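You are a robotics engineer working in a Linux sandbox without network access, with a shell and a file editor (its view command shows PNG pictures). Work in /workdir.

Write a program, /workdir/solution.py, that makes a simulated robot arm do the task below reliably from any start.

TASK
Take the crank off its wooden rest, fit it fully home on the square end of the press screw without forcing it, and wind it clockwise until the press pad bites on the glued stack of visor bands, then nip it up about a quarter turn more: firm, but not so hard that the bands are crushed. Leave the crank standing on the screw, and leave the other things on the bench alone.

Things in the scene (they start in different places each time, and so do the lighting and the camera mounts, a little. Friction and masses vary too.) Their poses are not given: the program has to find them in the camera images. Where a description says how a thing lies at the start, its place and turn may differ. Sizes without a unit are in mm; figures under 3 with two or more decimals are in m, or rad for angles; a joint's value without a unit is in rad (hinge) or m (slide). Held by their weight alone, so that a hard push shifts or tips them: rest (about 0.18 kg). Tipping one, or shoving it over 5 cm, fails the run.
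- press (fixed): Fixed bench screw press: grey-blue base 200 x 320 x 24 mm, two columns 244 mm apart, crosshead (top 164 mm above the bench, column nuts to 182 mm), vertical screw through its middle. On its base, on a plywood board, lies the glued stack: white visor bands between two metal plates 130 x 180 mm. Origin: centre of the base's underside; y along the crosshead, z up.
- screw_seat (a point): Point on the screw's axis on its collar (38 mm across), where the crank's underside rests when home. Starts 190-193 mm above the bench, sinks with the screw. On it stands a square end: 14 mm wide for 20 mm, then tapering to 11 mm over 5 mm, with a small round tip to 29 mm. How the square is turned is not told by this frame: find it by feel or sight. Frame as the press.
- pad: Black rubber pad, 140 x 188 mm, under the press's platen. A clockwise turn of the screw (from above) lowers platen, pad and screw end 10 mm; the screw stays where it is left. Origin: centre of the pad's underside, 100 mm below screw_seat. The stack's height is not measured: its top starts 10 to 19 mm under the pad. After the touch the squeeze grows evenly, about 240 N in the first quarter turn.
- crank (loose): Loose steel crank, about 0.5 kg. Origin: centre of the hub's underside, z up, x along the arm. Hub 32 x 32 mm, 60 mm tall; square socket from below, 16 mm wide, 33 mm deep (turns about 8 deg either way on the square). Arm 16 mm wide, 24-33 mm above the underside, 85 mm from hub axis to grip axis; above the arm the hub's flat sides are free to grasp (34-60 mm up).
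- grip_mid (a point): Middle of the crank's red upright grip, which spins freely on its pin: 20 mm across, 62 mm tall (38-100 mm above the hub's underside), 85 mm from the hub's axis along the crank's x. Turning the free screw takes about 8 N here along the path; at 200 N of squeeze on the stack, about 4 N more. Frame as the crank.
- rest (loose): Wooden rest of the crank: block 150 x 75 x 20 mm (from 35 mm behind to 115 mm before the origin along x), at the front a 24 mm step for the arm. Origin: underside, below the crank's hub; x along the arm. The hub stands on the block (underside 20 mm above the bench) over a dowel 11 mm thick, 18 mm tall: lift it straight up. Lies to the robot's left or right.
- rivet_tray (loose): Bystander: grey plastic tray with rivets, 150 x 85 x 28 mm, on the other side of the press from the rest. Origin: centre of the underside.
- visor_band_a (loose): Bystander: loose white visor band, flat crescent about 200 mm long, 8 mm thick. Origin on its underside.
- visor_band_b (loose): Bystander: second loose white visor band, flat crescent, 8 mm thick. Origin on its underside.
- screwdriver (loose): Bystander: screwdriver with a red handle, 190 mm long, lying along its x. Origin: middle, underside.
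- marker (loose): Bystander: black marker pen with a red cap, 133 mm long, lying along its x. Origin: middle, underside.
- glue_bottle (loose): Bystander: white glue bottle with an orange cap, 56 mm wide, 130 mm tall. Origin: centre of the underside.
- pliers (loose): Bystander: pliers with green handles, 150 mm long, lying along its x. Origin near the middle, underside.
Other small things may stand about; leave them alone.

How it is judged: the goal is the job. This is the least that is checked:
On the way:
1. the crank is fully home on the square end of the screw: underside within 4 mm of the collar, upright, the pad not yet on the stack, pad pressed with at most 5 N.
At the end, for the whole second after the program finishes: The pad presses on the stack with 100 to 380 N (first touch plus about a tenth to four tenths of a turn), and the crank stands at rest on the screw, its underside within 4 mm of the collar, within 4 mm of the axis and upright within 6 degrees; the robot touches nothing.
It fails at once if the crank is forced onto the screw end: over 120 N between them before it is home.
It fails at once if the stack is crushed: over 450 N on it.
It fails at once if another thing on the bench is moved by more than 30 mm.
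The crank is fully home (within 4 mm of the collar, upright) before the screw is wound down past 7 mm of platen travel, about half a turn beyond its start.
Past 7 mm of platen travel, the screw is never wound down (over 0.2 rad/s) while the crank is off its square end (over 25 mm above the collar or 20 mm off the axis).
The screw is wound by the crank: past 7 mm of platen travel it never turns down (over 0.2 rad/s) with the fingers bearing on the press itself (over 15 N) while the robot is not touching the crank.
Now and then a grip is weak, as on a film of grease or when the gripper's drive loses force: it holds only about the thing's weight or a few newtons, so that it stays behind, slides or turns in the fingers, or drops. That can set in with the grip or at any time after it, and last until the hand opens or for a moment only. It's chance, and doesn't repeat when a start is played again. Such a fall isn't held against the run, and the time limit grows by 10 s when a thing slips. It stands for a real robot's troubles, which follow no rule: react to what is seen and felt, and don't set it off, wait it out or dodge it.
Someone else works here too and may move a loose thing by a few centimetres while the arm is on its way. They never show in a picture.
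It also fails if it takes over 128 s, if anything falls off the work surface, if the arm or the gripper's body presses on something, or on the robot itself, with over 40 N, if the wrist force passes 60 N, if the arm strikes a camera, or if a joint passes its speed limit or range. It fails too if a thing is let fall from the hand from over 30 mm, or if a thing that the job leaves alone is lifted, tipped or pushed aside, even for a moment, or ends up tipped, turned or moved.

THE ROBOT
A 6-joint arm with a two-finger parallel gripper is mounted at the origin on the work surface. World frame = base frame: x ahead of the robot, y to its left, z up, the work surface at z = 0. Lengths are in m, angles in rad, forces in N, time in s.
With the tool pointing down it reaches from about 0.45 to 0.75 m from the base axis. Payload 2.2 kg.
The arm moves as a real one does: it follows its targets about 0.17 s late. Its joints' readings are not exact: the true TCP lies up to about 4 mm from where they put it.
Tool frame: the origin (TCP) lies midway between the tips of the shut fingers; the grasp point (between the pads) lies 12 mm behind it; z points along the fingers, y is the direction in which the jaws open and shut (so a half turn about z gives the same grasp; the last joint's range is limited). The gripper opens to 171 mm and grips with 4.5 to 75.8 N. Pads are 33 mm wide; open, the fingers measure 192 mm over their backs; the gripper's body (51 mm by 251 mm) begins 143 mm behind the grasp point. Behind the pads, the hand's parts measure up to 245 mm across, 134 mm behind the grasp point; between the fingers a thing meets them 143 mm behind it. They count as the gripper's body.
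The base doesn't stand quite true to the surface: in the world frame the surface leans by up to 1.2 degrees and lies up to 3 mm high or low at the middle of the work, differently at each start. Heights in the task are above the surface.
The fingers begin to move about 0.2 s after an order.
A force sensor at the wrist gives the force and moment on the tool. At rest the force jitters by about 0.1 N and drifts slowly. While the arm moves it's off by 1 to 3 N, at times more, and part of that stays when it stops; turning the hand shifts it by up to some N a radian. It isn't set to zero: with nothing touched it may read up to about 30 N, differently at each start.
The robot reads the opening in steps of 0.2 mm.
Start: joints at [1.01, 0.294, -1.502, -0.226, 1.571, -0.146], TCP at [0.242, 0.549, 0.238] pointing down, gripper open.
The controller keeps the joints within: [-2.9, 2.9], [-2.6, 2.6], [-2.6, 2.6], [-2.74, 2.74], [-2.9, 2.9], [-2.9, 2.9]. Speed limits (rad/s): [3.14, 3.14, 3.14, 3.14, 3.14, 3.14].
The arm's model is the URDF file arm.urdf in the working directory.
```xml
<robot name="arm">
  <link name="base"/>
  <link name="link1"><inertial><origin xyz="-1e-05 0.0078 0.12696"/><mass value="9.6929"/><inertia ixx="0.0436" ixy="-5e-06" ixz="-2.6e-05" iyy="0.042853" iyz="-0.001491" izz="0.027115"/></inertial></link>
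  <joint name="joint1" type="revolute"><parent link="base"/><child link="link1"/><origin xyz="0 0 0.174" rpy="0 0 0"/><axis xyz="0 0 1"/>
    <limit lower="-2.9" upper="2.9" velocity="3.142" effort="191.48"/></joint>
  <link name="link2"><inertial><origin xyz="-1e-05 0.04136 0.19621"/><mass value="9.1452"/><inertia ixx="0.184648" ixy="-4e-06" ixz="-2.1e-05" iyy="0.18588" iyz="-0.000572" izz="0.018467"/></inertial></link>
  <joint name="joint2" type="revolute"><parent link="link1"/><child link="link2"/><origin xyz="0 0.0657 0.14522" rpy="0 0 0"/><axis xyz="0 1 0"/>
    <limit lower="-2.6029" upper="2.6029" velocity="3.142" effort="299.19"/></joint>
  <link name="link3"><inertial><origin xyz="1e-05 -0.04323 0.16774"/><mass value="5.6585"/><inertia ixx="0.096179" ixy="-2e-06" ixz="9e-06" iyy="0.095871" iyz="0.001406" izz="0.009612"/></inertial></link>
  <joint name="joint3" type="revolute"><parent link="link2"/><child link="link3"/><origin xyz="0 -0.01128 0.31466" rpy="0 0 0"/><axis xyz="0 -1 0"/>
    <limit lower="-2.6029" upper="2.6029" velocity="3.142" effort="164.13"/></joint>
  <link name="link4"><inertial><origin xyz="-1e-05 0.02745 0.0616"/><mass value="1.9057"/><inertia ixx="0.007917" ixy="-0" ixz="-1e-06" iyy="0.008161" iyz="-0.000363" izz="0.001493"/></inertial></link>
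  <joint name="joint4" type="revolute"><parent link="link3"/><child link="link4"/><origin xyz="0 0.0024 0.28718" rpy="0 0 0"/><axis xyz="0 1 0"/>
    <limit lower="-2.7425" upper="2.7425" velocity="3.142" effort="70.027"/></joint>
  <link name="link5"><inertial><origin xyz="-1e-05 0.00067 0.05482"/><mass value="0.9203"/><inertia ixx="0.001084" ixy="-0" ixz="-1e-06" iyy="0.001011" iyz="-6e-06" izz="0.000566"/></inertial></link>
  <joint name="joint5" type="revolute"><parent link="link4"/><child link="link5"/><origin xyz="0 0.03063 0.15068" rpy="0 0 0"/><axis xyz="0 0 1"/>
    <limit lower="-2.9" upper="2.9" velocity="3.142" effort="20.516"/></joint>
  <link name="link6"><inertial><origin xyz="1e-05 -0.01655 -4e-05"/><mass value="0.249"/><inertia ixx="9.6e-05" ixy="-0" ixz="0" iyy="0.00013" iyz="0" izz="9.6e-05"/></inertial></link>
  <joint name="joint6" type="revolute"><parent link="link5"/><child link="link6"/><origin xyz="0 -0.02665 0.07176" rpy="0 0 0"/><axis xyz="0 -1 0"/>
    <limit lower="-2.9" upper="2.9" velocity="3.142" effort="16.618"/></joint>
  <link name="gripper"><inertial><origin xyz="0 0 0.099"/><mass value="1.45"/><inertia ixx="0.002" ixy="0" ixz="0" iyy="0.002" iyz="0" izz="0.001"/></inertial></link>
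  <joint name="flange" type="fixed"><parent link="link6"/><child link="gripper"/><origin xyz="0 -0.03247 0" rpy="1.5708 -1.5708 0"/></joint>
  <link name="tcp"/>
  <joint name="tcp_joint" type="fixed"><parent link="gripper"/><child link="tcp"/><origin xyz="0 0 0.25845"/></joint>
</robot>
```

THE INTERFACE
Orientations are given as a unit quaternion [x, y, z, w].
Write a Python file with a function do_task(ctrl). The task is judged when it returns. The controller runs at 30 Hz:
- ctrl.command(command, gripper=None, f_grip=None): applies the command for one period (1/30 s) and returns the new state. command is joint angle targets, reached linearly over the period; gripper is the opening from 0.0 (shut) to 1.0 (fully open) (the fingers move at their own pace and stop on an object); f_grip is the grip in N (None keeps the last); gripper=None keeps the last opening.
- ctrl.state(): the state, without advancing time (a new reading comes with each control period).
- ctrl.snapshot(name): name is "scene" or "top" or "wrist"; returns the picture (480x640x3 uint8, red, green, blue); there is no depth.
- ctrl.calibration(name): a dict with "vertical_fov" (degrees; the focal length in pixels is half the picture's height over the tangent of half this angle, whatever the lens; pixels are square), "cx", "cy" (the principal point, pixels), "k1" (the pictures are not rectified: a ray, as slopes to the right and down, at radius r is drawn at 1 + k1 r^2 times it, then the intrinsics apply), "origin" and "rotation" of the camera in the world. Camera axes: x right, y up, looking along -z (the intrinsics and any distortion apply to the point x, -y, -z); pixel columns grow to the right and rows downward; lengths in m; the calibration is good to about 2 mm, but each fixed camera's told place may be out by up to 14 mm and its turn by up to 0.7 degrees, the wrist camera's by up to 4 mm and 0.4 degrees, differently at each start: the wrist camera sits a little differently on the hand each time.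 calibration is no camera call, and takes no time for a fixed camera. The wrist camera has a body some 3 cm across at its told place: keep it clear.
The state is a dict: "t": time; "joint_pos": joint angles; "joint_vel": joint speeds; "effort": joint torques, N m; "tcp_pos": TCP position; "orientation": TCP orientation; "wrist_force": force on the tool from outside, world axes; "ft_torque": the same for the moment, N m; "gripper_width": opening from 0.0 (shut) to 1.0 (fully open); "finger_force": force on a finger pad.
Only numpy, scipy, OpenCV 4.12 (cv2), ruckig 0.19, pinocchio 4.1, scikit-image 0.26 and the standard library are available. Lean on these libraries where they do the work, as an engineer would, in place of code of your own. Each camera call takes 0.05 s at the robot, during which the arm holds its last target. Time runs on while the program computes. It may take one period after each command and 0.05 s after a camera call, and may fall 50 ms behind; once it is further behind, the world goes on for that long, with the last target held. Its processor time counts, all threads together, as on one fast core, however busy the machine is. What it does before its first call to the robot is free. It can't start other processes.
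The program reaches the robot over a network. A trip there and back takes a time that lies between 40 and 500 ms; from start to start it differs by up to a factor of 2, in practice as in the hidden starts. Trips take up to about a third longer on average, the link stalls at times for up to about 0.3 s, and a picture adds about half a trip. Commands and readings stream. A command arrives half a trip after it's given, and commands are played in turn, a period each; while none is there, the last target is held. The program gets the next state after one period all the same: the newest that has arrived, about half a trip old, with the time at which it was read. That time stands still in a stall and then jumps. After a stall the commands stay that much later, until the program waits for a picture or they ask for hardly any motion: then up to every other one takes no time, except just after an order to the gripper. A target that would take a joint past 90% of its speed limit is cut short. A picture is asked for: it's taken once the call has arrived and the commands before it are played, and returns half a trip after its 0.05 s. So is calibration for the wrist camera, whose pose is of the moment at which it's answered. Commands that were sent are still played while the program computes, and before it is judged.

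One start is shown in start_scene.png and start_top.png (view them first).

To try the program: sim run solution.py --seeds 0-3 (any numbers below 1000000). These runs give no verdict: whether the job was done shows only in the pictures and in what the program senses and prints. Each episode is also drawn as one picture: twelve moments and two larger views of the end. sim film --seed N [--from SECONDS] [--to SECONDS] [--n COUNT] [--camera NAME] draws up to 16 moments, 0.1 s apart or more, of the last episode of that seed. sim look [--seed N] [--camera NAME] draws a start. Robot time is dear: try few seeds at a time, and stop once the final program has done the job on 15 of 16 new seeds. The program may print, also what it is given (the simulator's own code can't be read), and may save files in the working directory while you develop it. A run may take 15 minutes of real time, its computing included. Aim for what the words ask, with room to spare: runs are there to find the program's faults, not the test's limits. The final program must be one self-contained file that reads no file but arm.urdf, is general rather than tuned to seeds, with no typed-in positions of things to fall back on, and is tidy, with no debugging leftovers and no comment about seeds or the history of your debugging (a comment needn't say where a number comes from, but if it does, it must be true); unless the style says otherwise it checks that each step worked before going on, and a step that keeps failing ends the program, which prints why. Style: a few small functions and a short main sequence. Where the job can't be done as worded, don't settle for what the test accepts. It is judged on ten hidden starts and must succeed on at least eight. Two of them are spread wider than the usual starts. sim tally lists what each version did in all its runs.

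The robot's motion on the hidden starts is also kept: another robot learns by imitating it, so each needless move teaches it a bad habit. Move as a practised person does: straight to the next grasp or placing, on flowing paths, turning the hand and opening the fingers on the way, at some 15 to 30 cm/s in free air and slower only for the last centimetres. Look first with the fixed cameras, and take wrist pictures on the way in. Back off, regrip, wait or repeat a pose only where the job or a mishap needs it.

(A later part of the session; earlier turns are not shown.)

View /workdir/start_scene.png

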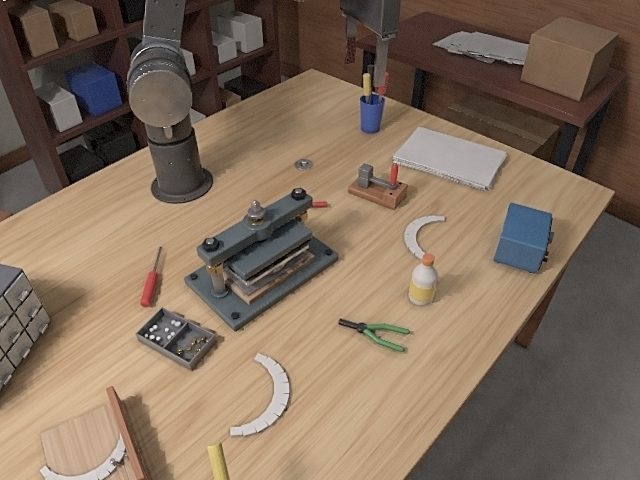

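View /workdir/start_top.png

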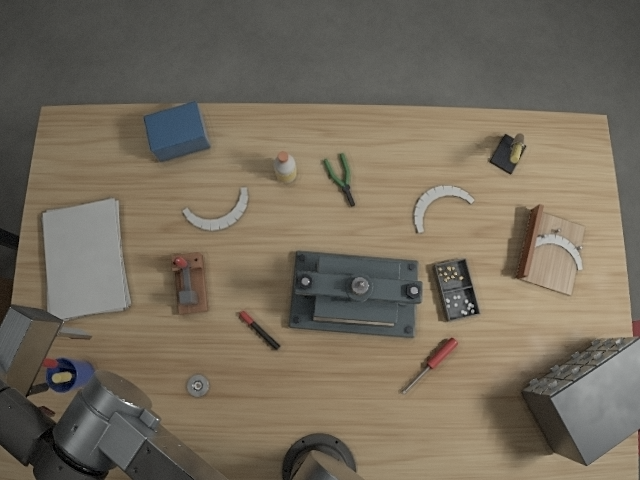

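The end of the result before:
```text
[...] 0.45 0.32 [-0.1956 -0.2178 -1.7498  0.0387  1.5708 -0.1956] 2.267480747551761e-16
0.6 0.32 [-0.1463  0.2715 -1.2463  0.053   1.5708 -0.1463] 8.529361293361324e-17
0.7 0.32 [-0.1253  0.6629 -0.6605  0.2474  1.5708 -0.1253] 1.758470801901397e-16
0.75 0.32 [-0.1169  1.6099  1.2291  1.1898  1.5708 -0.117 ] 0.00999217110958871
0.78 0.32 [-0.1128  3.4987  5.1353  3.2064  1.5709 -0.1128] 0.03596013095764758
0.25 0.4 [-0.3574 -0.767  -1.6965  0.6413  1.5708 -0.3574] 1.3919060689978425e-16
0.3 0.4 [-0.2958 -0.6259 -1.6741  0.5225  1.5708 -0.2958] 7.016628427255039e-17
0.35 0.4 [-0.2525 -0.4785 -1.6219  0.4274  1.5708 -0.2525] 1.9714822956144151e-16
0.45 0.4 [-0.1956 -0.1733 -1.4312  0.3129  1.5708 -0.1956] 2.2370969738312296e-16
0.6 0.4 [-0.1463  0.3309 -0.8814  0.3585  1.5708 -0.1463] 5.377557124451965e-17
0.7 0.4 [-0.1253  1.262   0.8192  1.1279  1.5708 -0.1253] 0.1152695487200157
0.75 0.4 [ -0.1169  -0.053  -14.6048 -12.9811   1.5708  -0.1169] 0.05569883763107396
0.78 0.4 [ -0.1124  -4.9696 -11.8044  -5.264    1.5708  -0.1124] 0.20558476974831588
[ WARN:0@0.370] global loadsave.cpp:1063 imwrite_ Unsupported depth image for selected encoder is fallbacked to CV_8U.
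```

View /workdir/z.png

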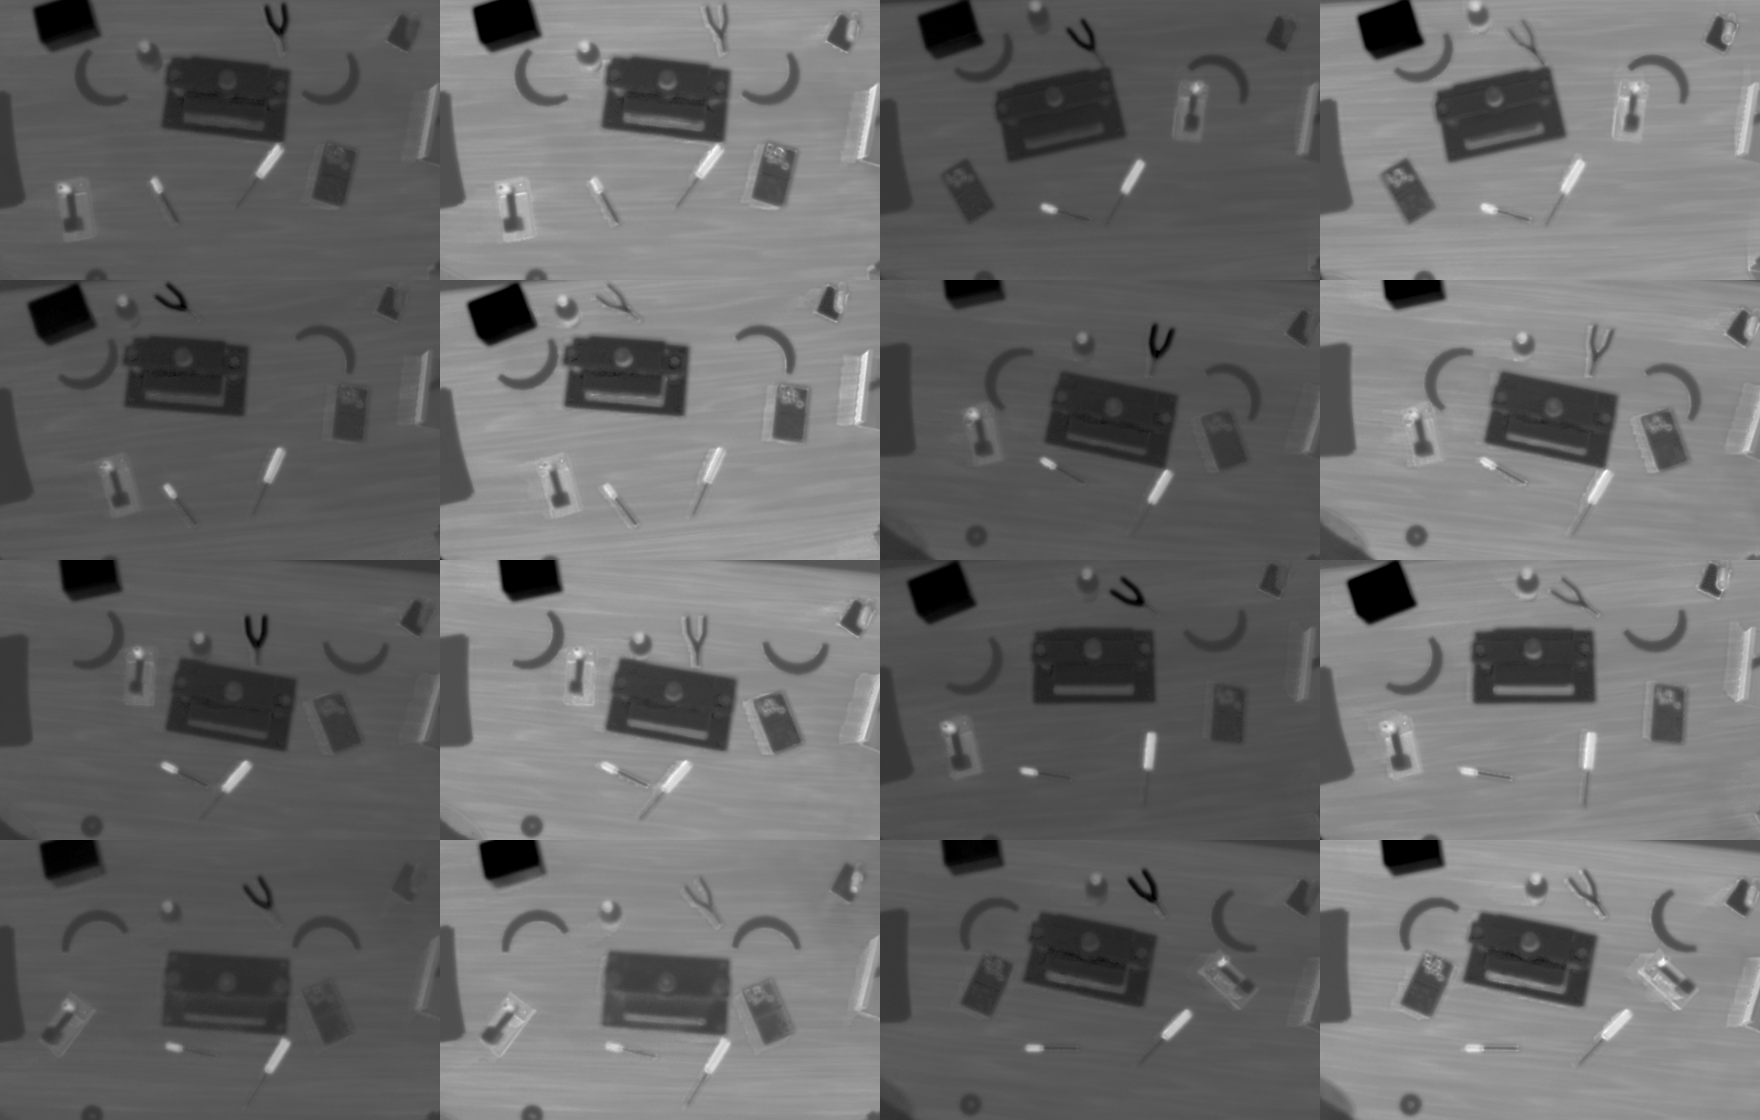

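```bash
cd /workdir; cat > dev/core.py <<'E'
import cv2
import numpy as np
import pinocchio as pin
from scipy.interpolate import BSpline
from scipy.spatial.transform import Rotation as Rot, Slerp
DT=1/30
def pose(p, R=np.eye(3)):
    T=np.eye(4);T[:3,:3]=R;T[:3,3]=p;return T
def rz(a): return Rot.from_euler('z',a).as_matrix()
DOWN=np.diag([1.,-1,-1])
class View:
    def __init__(s,img,cal,T=None):
        s.img=img; s.T=pose(cal['origin'],Rot.from_quat(cal['rotation']).as_matrix()) if T is None else T
        s.f=240/np.tan(np.radians(cal['vertical_fov'])/2); s.c=np.array([cal['cx'],cal['cy']]); s.k=cal['k1']
        lg=np.log(cv2.GaussianBlur(img,(0,0),0.8).astype(np.float32)+4)
        s.u=lg[...,0]-lg[...,1]; s.v=lg[...,0]-lg[...,2]; s.l=lg.mean(2)
    def project(s,P):
        c=(P-s.T[:3,3])@s.T[:3,:3]; xy=c[...,:2]*[1,-1]/-c[...,2:]
        return xy*(1+s.k*(xy**2).sum(-1,keepdims=True))*s.f+s.c
    def back(s,px,z):
        d=(np.asarray(px,float)-s.c)/s.f; xy=d
        for _ in range(8): xy=d/(1+s.k*(xy**2).sum(-1,keepdims=True))
        r=np.concatenate([xy*[1,-1],-np.ones_like(xy[...,:1])],-1)@s.T[:3,:3].T
        return s.T[:3,3]+r*(z-s.T[2,3])/r[...,2:]
class Arm:
    def __init__(a,ctrl):
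        a.m=pin.buildModelFromUrdf('arm.urdf');a.d=a.m.createData();a.f=a.m.getFrameId('tcp')
        a.ctrl=ctrl;a.s=ctrl.state();a.q=np.array(a.s['joint_pos']);a.T=a.fk(a.q);a.log=[]
    def fk(a,q):
        pin.framesForwardKinematics(a.m,a.d,q);return a.d.oMf[a.f].homogeneous.copy()
    def step(a,T,**k):
        q=a.q
        for _ in range(4):
            C=a.fk(q);e=np.r_[T[:3,3]-C[:3,3],pin.log3(T[:3,:3]@C[:3,:3].T)]
            J=pin.computeFrameJacobian(a.m,a.d,q,a.f,pin.LOCAL_WORLD_ALIGNED)
            q=q+np.linalg.solve(J.T@J+1e-6*np.eye(6),J.T@e)
        a.q=q;a.T=T;a.s=a.ctrl.command(q,**k);a.log.append((T.copy(),a.s))
    def wait(a,t,**k):
        for _ in range(round(t/DT)):a.step(a.T,**k)
    def move(a,T,via=(),v=0.25,**k):
        P=np.array([a.T[:3,3],*via,T[:3,3]]);n=len(P);deg=min(n-1,2)
        c=BSpline(np.r_[[0]*deg,np.linspace(0,1,n-deg+1),[1]*deg],P,deg)(np.linspace(0,1,200))
        L=np.r_[0,np.cumsum(np.linalg.norm(np.diff(c,axis=0),axis=1))]
        sl=Slerp([0,1],Rot.from_matrix([a.T[:3,:3],T[:3,:3]]))
        ang=np.linalg.norm(pin.log3(T[:3,:3]@a.T[:3,:3].T))
        N=int(max(1.5*L[-1]/v,ang/0.8,0.5)/DT)
        for i in range(1,N+1):
            u=i/N;s=u*u*(3-2*u)
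            a.step(pose([np.interp(s*L[-1],L,c[:,j]) for j in range(3)],sl(s).as_matrix()),**k)
def samp(m,px):
    return m[np.clip(px[...,1].round().astype(int),0,479),np.clip(px[...,0].round().astype(int),0,639)]
def coarse(V):
    u=V.u-np.median(V.u[150:400,120:520]);v=V.v-np.median(V.v[150:400,120:520])
    teal=((u<-0.17)&(u>-0.42)).astype(np.uint8)
    teal=cv2.morphologyEx(teal,cv2.MORPH_OPEN,np.ones((5,5)))
    n,lab,st,ce=cv2.connectedComponentsWithStats(teal)
    ok=[i for i in range(1,n) if abs(V.back(ce[i],.08)[1])<.3 and .3<V.back(ce[i],.08)[0]<.85]
    i=max(ok,key=lambda i:st[i,4]);(cx,cy),_,_=cv2.minAreaRect(np.argwhere(lab==i)[:,::-1].astype(np.float32))
    press=V.back([cx,cy],.05)
    red=np.clip((u-0.25)/.25,0,1);grey=np.clip(-v/.35,0,1)
    n,lab,st,ce=cv2.connectedComponentsWithStats((red>.6).astype(np.uint8));best=(-9,)
    for i in range(1,n):
        g=V.back(ce[i],.095)
        if not(.2<g[0]<.9 and abs(g[1])<.55) or st[i,4]<10:continue
        for yaw in np.radians(np.arange(0,360,4)):
            R=rz(yaw);o=g-R@[.085,0,.075]
            inn=np.array([[x,0,.033] for x in(.025,.04,.055)]+[[x,y,.06] for x in(-.01,.01) for y in(-.01,.01)])
            out=np.array([[x,y,0] for x in(0,.02,.04,.06) for y in(-.03,.03)])
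            sc=samp(grey,V.project(inn@R.T+o)).mean()-samp(grey,V.project(out@R.T+o)).mean()+samp(np.clip(u/.15,0,1),V.project(out@R.T+o)).mean()
            if sc>best[0]:best=(sc,o,yaw)
    return press,best
E
cat > dev/explore.py <<'E'
import sys,pickle,time;sys.path.insert(0,'dev')
from core import *
def do_task(ctrl):
    a=Arm(ctrl);shots=[]
    top=(ctrl.snapshot('top'),ctrl.calibration('top'));wc=ctrl.calibration('wrist')
    V=View(*top);press,(sc,o,yaw)=coarse(V);print(press,sc,o,yaw)
    M=np.linalg.inv(a.fk(ctrl.state()['joint_pos']))@View(top[0],wc).T
    def shot(name):
        a.wait(.2);im=ctrl.snapshot('wrist');s=ctrl.state();shots.append((name,im,a.fk(s['joint_pos'])@M,a.fk(s['joint_pos'])))
    R=rz(yaw)@DOWN
    a.move(pose(o+[0,0,.16],R),via=[(a.T[:3,3]+o)/2*[1,1,0]+[0,0,.36]],gripper=.5);shot('c')
    a.move(pose(o+[0,0,.11],R));shot('c')
    a.move(pose(o+[0,0,.075],R));shot('c')
    p=press*[1,1,0]
    a.move(pose(p+[-.04,.03,.28],DOWN),via=[o+[0,0,.33]],gripper=.19);shot('p')
    a.move(pose(p+[-.0,.0,.28],DOWN));shot('p')
    a.move(pose(p+[-.08,.0,.25],DOWN));shot('p')
    pickle.dump(dict(top=top,wc=wc,shots=shots,log=a.log),open('dev/ex_%d.pkl'%int(time.time()*1000),'wb'))
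E
python - <<'E'
import sys,pickle,glob;sys.path.insert(0,'dev')
from core import *
np.set_printoptions(precision=3,suppress=True)
cal=pickle.load(open(sorted(glob.glob('dev/probe_*'))[0],'rb'))['top'][1]
for s in range(24):
    print(s,*coarse(View(cv2.imread(f'dev/looks/top_{s}.png')[...,::-1].copy(),cal)))
E
```

```text
0 [0.645 0.002 0.05 ] (np.float32(1.2696348), array([0.337, 0.397, 0.02 ]), np.float64(0.06981317007977318))
1 [0.61  0.127 0.05 ] (np.float32(1.4653807), array([ 0.565, -0.211,  0.02 ]), np.float64(6.14355896702004))
2 [0.658 0.109 0.05 ] (np.float32(0.3212186), array([ 0.501, -0.101,  0.02 ]), np.float64(3.141592653589793))
3 [ 0.537 -0.007  0.05 ] (np.float32(1.372206), array([0.469, 0.322, 0.02 ]), np.float64(0.13962634015954636))
4 [ 0.523 -0.007  0.05 ] (np.float32(1.2036934), array([0.571, 0.235, 0.02 ]), np.float64(6.14355896702004))
5 [0.626 0.037 0.05 ] (np.float32(1.402148), array([0.388, 0.38 , 0.02 ]), np.float64(0.13962634015954636))
6 [ 0.546 -0.004  0.05 ] (np.float32(1.1789286), array([0.414, 0.452, 0.02 ]), np.float64(5.515240436302081))
7 [0.594 0.048 0.05 ] (np.float32(1.2947795), array([ 0.503, -0.343,  0.02 ]), np.float64(0.8377580409572782))
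8 [ 0.468 -0.008  0.05 ] (np.float32(1.174947), array([0.356, 0.36 , 0.02 ]), np.float64(6.073745796940266))
9 [0.57  0.049 0.05 ] (np.float32(0.9911734), array([ 0.455, -0.309,  0.02 ]), np.float64(6.14355896702004))
10 [0.667 0.011 0.05 ] (np.float32(0.9765968), array([ 0.435, -0.333,  0.02 ]), np.float64(6.213372137099813))
11 [0.438 0.099 0.05 ] (np.float32(1.2295809), array([ 0.368, -0.383,  0.02 ]), np.float64(6.003932626860494))
12 [ 0.513 -0.093  0.05 ] (np.float32(0.4539492), array([ 0.421, -0.209,  0.02 ]), np.float64(2.8623399732707004))
13 [0.571 0.011 0.05 ] (np.float32(0.60421306), array([ 0.392, -0.242,  0.02 ]), np.float64(1.53588974175501))
14 [0.555 0.009 0.05 ] (np.float32(1.2319345), array([0.583, 0.29 , 0.02 ]), np.float64(6.003932626860494))
15 [ 0.573 -0.055  0.05 ] (np.float32(1.0899314), array([0.543, 0.371, 0.02 ]), np.float64(0.20943951023931956))
16 [0.478 0.001 0.05 ] (np.float32(1.2968497), array([ 0.461, -0.343,  0.02 ]), np.float64(6.073745796940266))
17 [ 0.555 -0.141  0.05 ] (np.float32(0.57604396), array([ 0.426, -0.234,  0.02 ]), np.float64(2.792526803190927))
18 [0.649 0.066 0.05 ] (np.float32(1.2182884), array([0.534, 0.366, 0.02 ]), np.float64(0.06981317007977318))
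19 [ 0.56  -0.101  0.05 ] (np.float32(1.0113888), array([ 0.324, -0.326,  0.02 ]), np.float64(6.073745796940266))
20 [ 0.673 -0.053  0.05 ] (np.float32(1.3859382), array([0.481, 0.265, 0.02 ]), np.float64(0.2792526803190927))
21 [ 0.642 -0.083  0.05 ] (np.float32(0.60216594), array([ 0.431, -0.254,  0.02 ]), np.float64(1.6755160819145565))
22 [0.579 0.022 0.05 ] (np.float32(1.1767068), array([ 0.447, -0.318,  0.02 ]), np.float64(6.14355896702004))
23 [ 0.5  -0.06  0.05] (np.float32(1.1254203), array([0.528, 0.305, 0.02 ]), np.float64(5.934119456780721))
```

```bash
cd /workdir; sim run dev/explore.py --seeds 0-1; python - <<'E'
import sys,pickle,glob,cv2,numpy as np
rows=[]
for fn in sorted(glob.glob('dev/ex_*.pkl')):
    d=pickle.load(open(fn,'rb'));ims=[s[1][...,::-1] for s in d['shots']]
    rows+=[np.hstack(ims[:3]),np.hstack(ims[3:])]
cv2.imwrite('z.png',np.vstack(rows))
E
```

View /workdir/z.png

```text
seed 0: ran (13.36 s, 0.07 s of it while the program computed)
  peaks (forces smoothed over 0.04 s; joint_speed as a share of its limit): {'wrist_N': 1.84, 'joint_speed': 0.37}
  printed:
    [ 0.65745805 -0.02330918  0.05      ] 1.2569664 [0.34849871 0.364014   0.02      ] 0.06981317007977318
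seed 1: ran (15.77 s, 0.06 s of it while the program computed)
  peaks (forces smoothed over 0.04 s; joint_speed as a share of its limit): {'wrist_N': 1.9, 'joint_speed': 0.34}
  printed:
    [0.61057371 0.12706306 0.05      ] 1.4902291 [ 0.56503607 -0.21102983  0.02      ] 6.14355896702004
seed 0 drawn, picture: /workdir/pics/film_4_0.png
seed 1 drawn, picture: /workdir/pics/film_4_1.png
2 run
```

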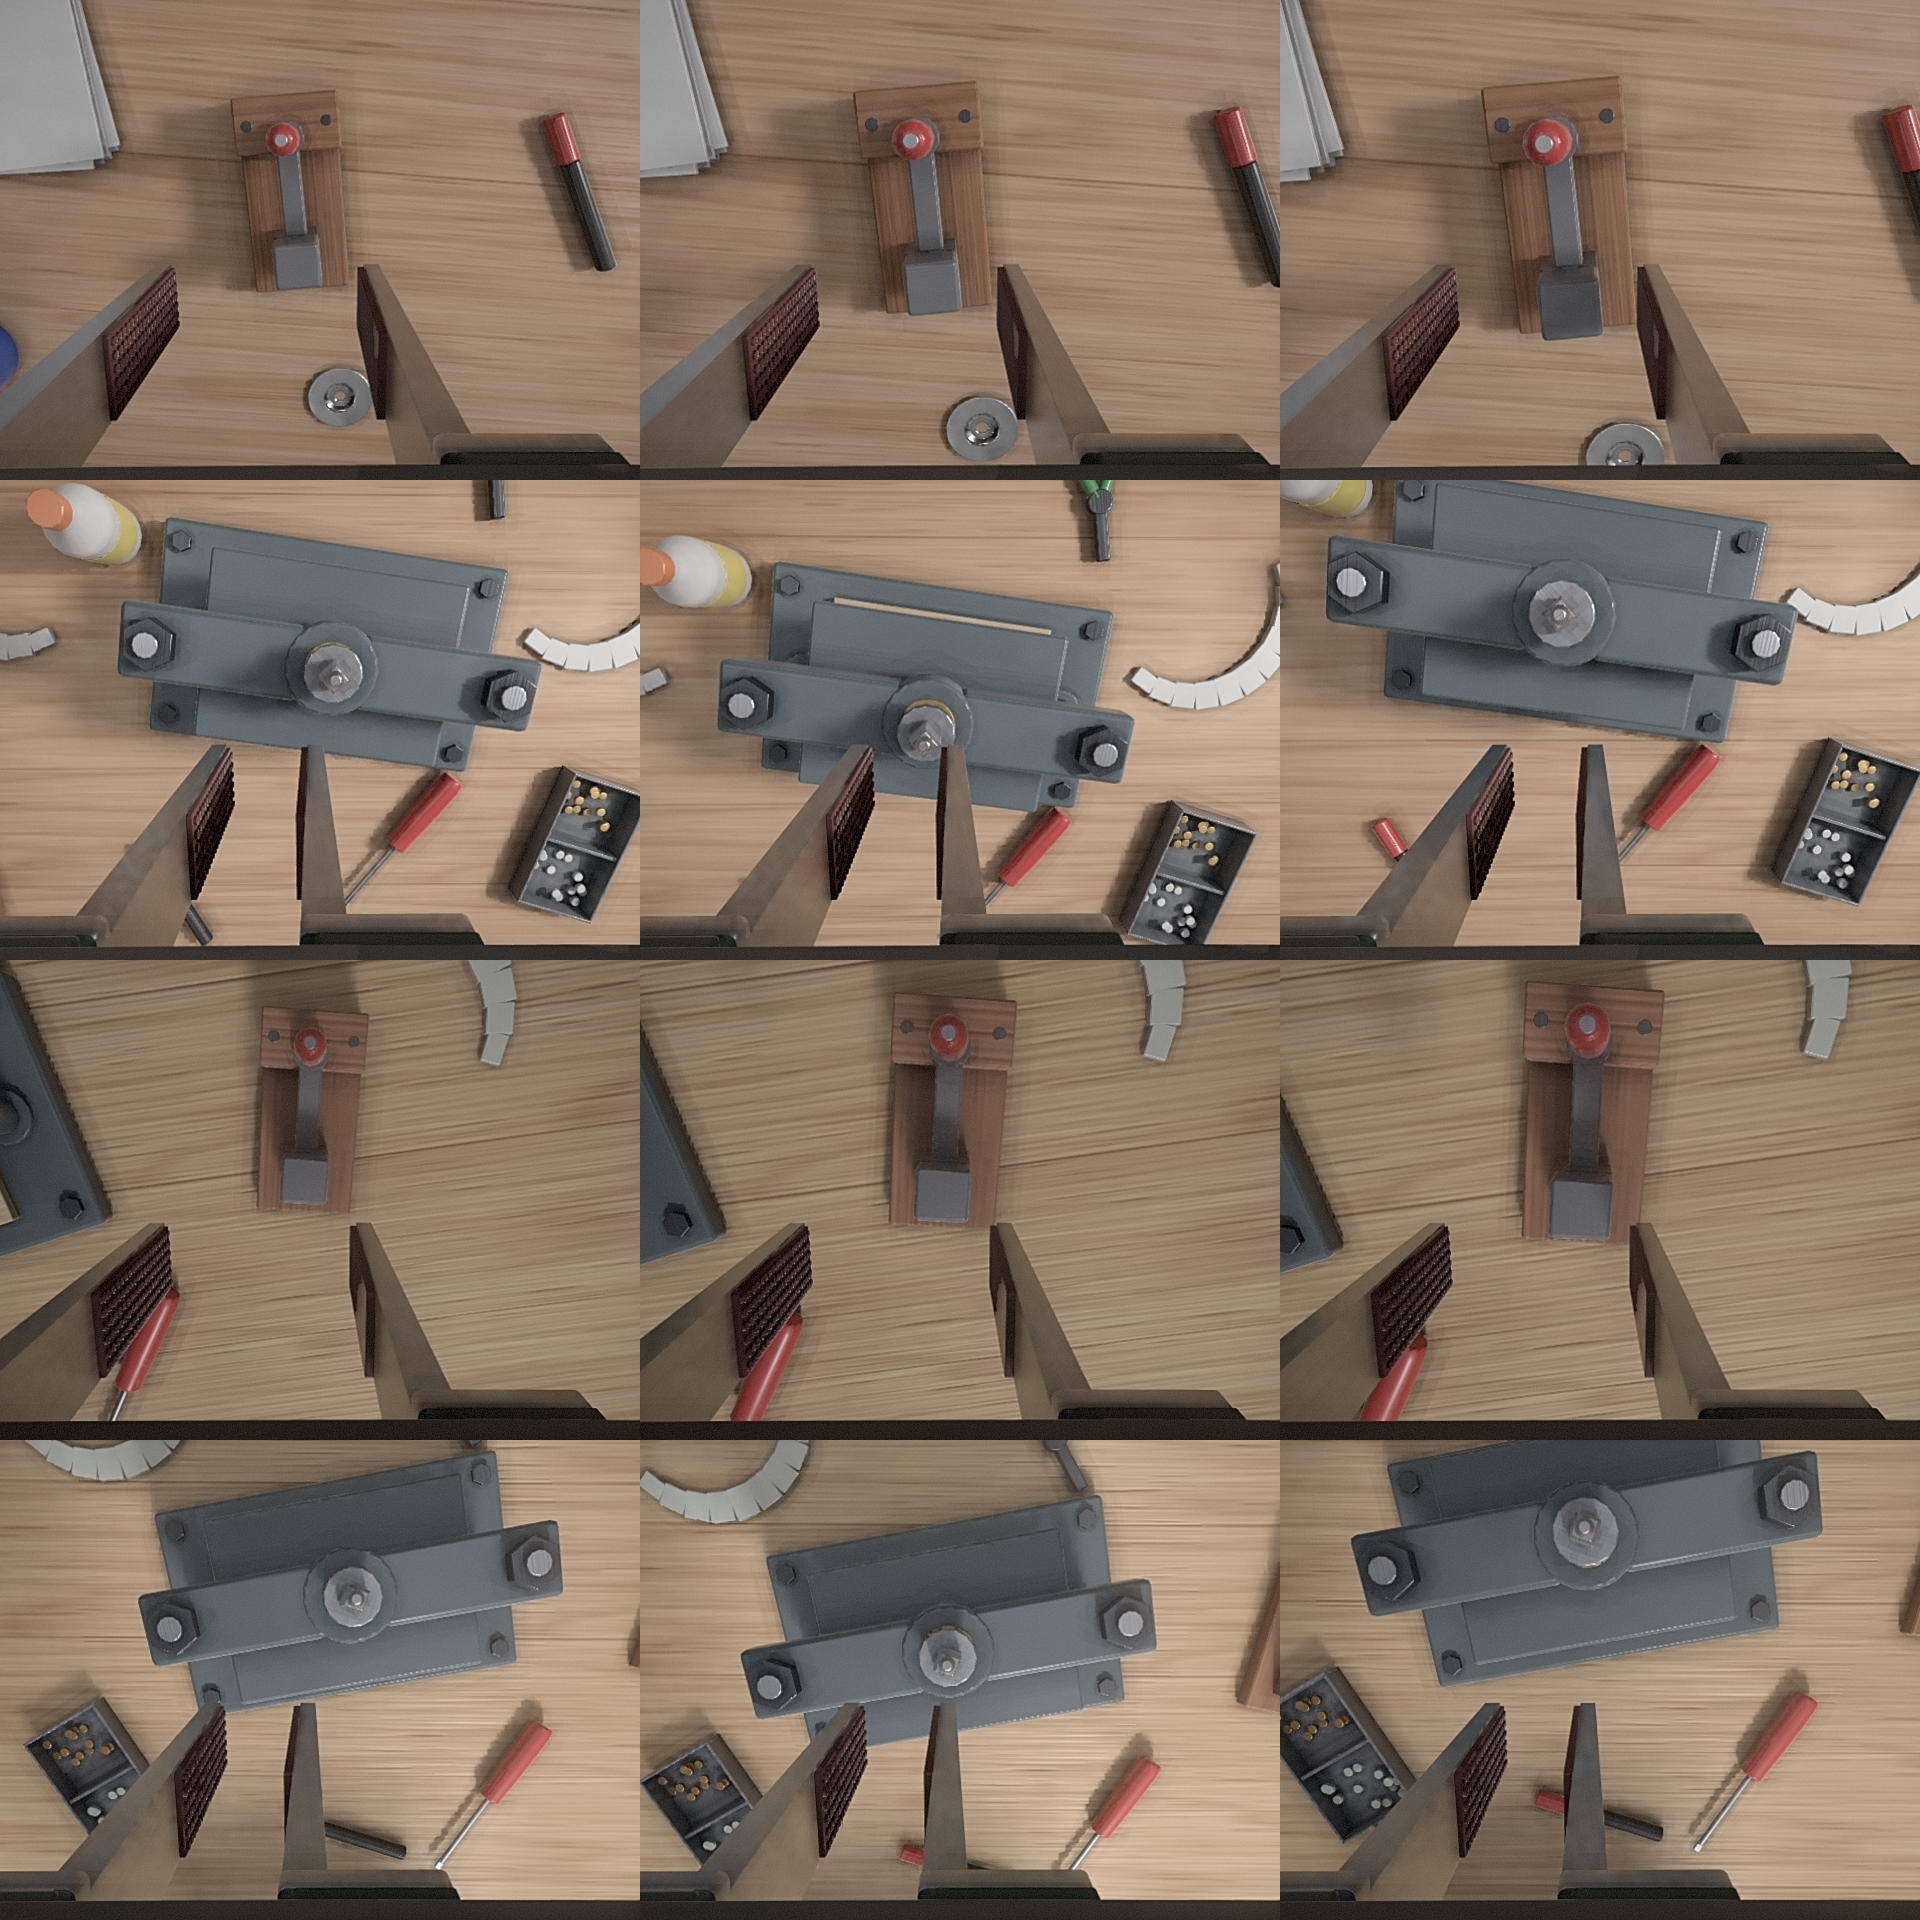

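```bash
cd /workdir; python - <<'E'
import sys,pickle,glob,cv2,numpy as np
rows=[];C=[[(334,195),(287,250),(280,134)],[(353,157),(307,217),(305,92)]];H=[[(297,250),(292,270),(290,290)],[(305,210),(302,220),(302,235)]]
for fn,c,h in zip(sorted(glob.glob('dev/ex_*.pkl')),C,H):
    d=pickle.load(open(fn,'rb'));ims=[s[1][...,::-1] for s in d['shots']]
    rows.append(np.hstack([cv2.resize(im[y-50:y+50,x-50:x+50],None,fx=5,fy=5,interpolation=cv2.INTER_CUBIC) for im,(x,y) in zip(ims[3:],c)]))
    rows.append(np.hstack([cv2.resize(im[y-50:y+50,x-50:x+50],None,fx=5,fy=5,interpolation=cv2.INTER_CUBIC) for im,(x,y) in zip(ims[:3],h)]))
cv2.imwrite('z.png',np.clip(np.vstack(rows)*1.4,0,255).astype(np.uint8))
import matplotlib
E
```

View /workdir/z.png

```text
Traceback (most recent call last):
  File "<stdin>", line 8, in <module>
ModuleNotFoundError: No module named 'matplotlib'
```

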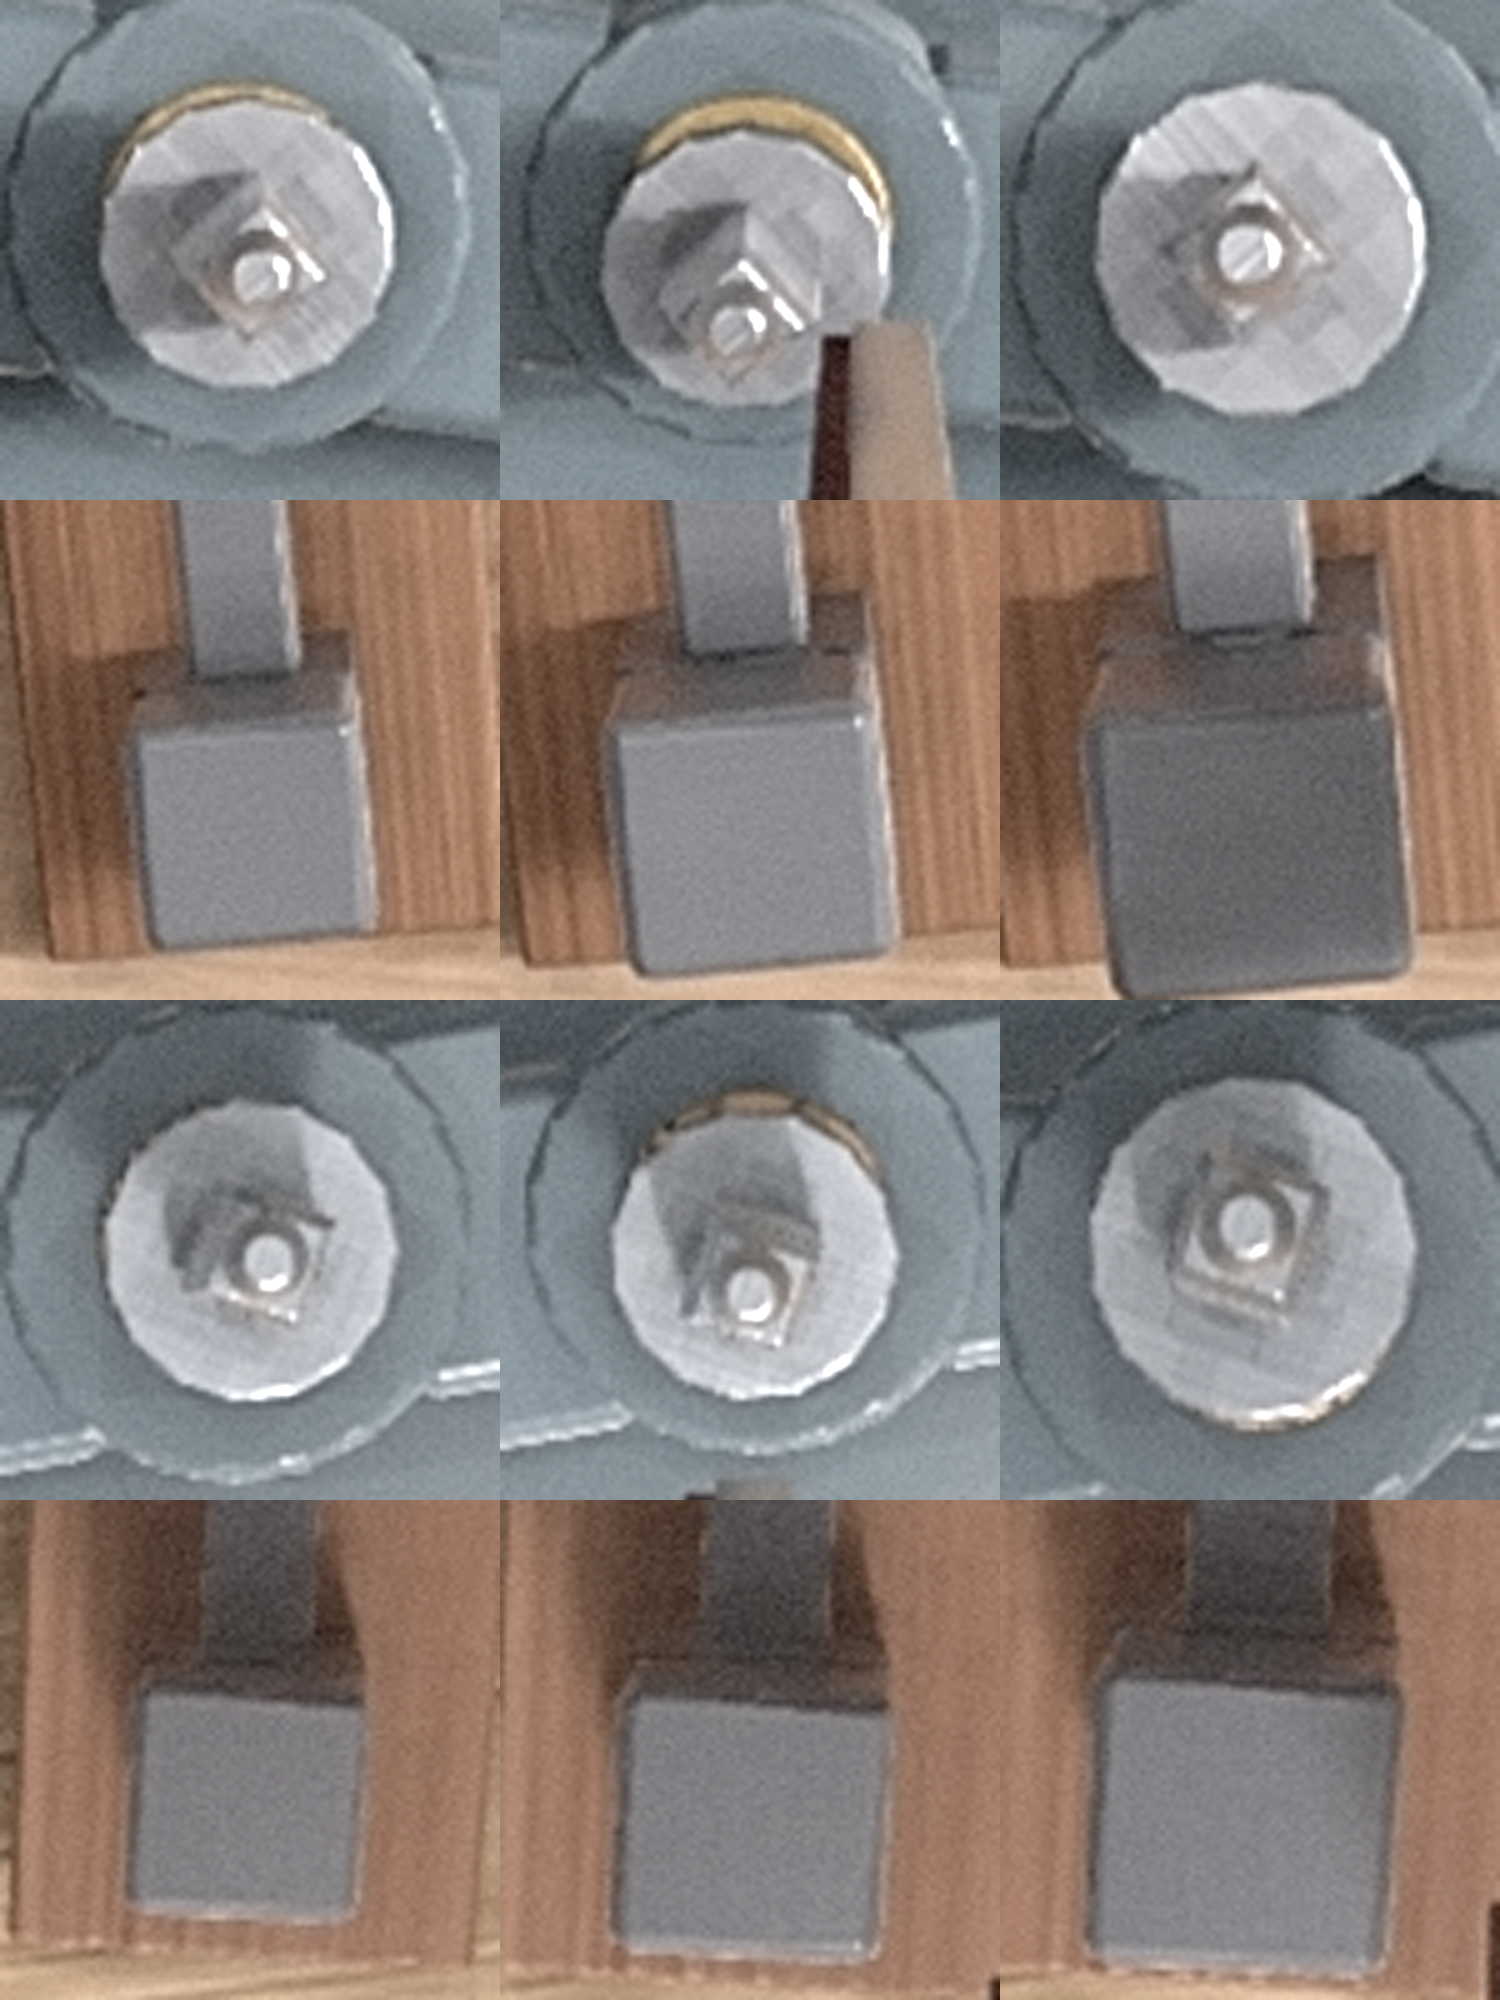

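```bash
cd /workdir; python - <<'E'
import sys,pickle,glob;sys.path.insert(0,'dev')
from core import *
rows=[]
for fn in sorted(glob.glob('dev/ex_*.pkl')):
    d=pickle.load(open(fn,'rb'));n,im,Tc,Tt=d['shots'][1]
    V=View(im,d['wc'],np.linalg.inv(Tt)@Tc);w=0.171*.5/2
    print([round(s['gripper_width']*171,2) for T,s in d['log'][::30]])
    big=cv2.resize(np.clip(im[240:480,60:440,::-1]*1.5,0,255).astype(np.uint8),None,fx=4,fy=4,interpolation=cv2.INTER_CUBIC)
    for y in(-w,w):
        P=np.array([[.0165,y,0],[-.0165,y,0],[-.0165,y,-.05],[.0165,y,-.05]])
        cv2.polylines(big,[(((V.project(P)-[60,240])+.5)*4).astype(np.int32)],True,(0,255,0))
    rows.append(big)
cv2.imwrite('z.png',np.vstack(rows))
E
```

View /workdir/z.png

```text
[170.98, 111.02, 85.49, 85.49, 53.01, 32.48, 32.48, 32.48, 32.48]
[170.98, 102.62, 85.49, 85.49, 85.49, 85.49, 85.49, 85.49, 32.48, 32.48, 32.48, 32.48]
```

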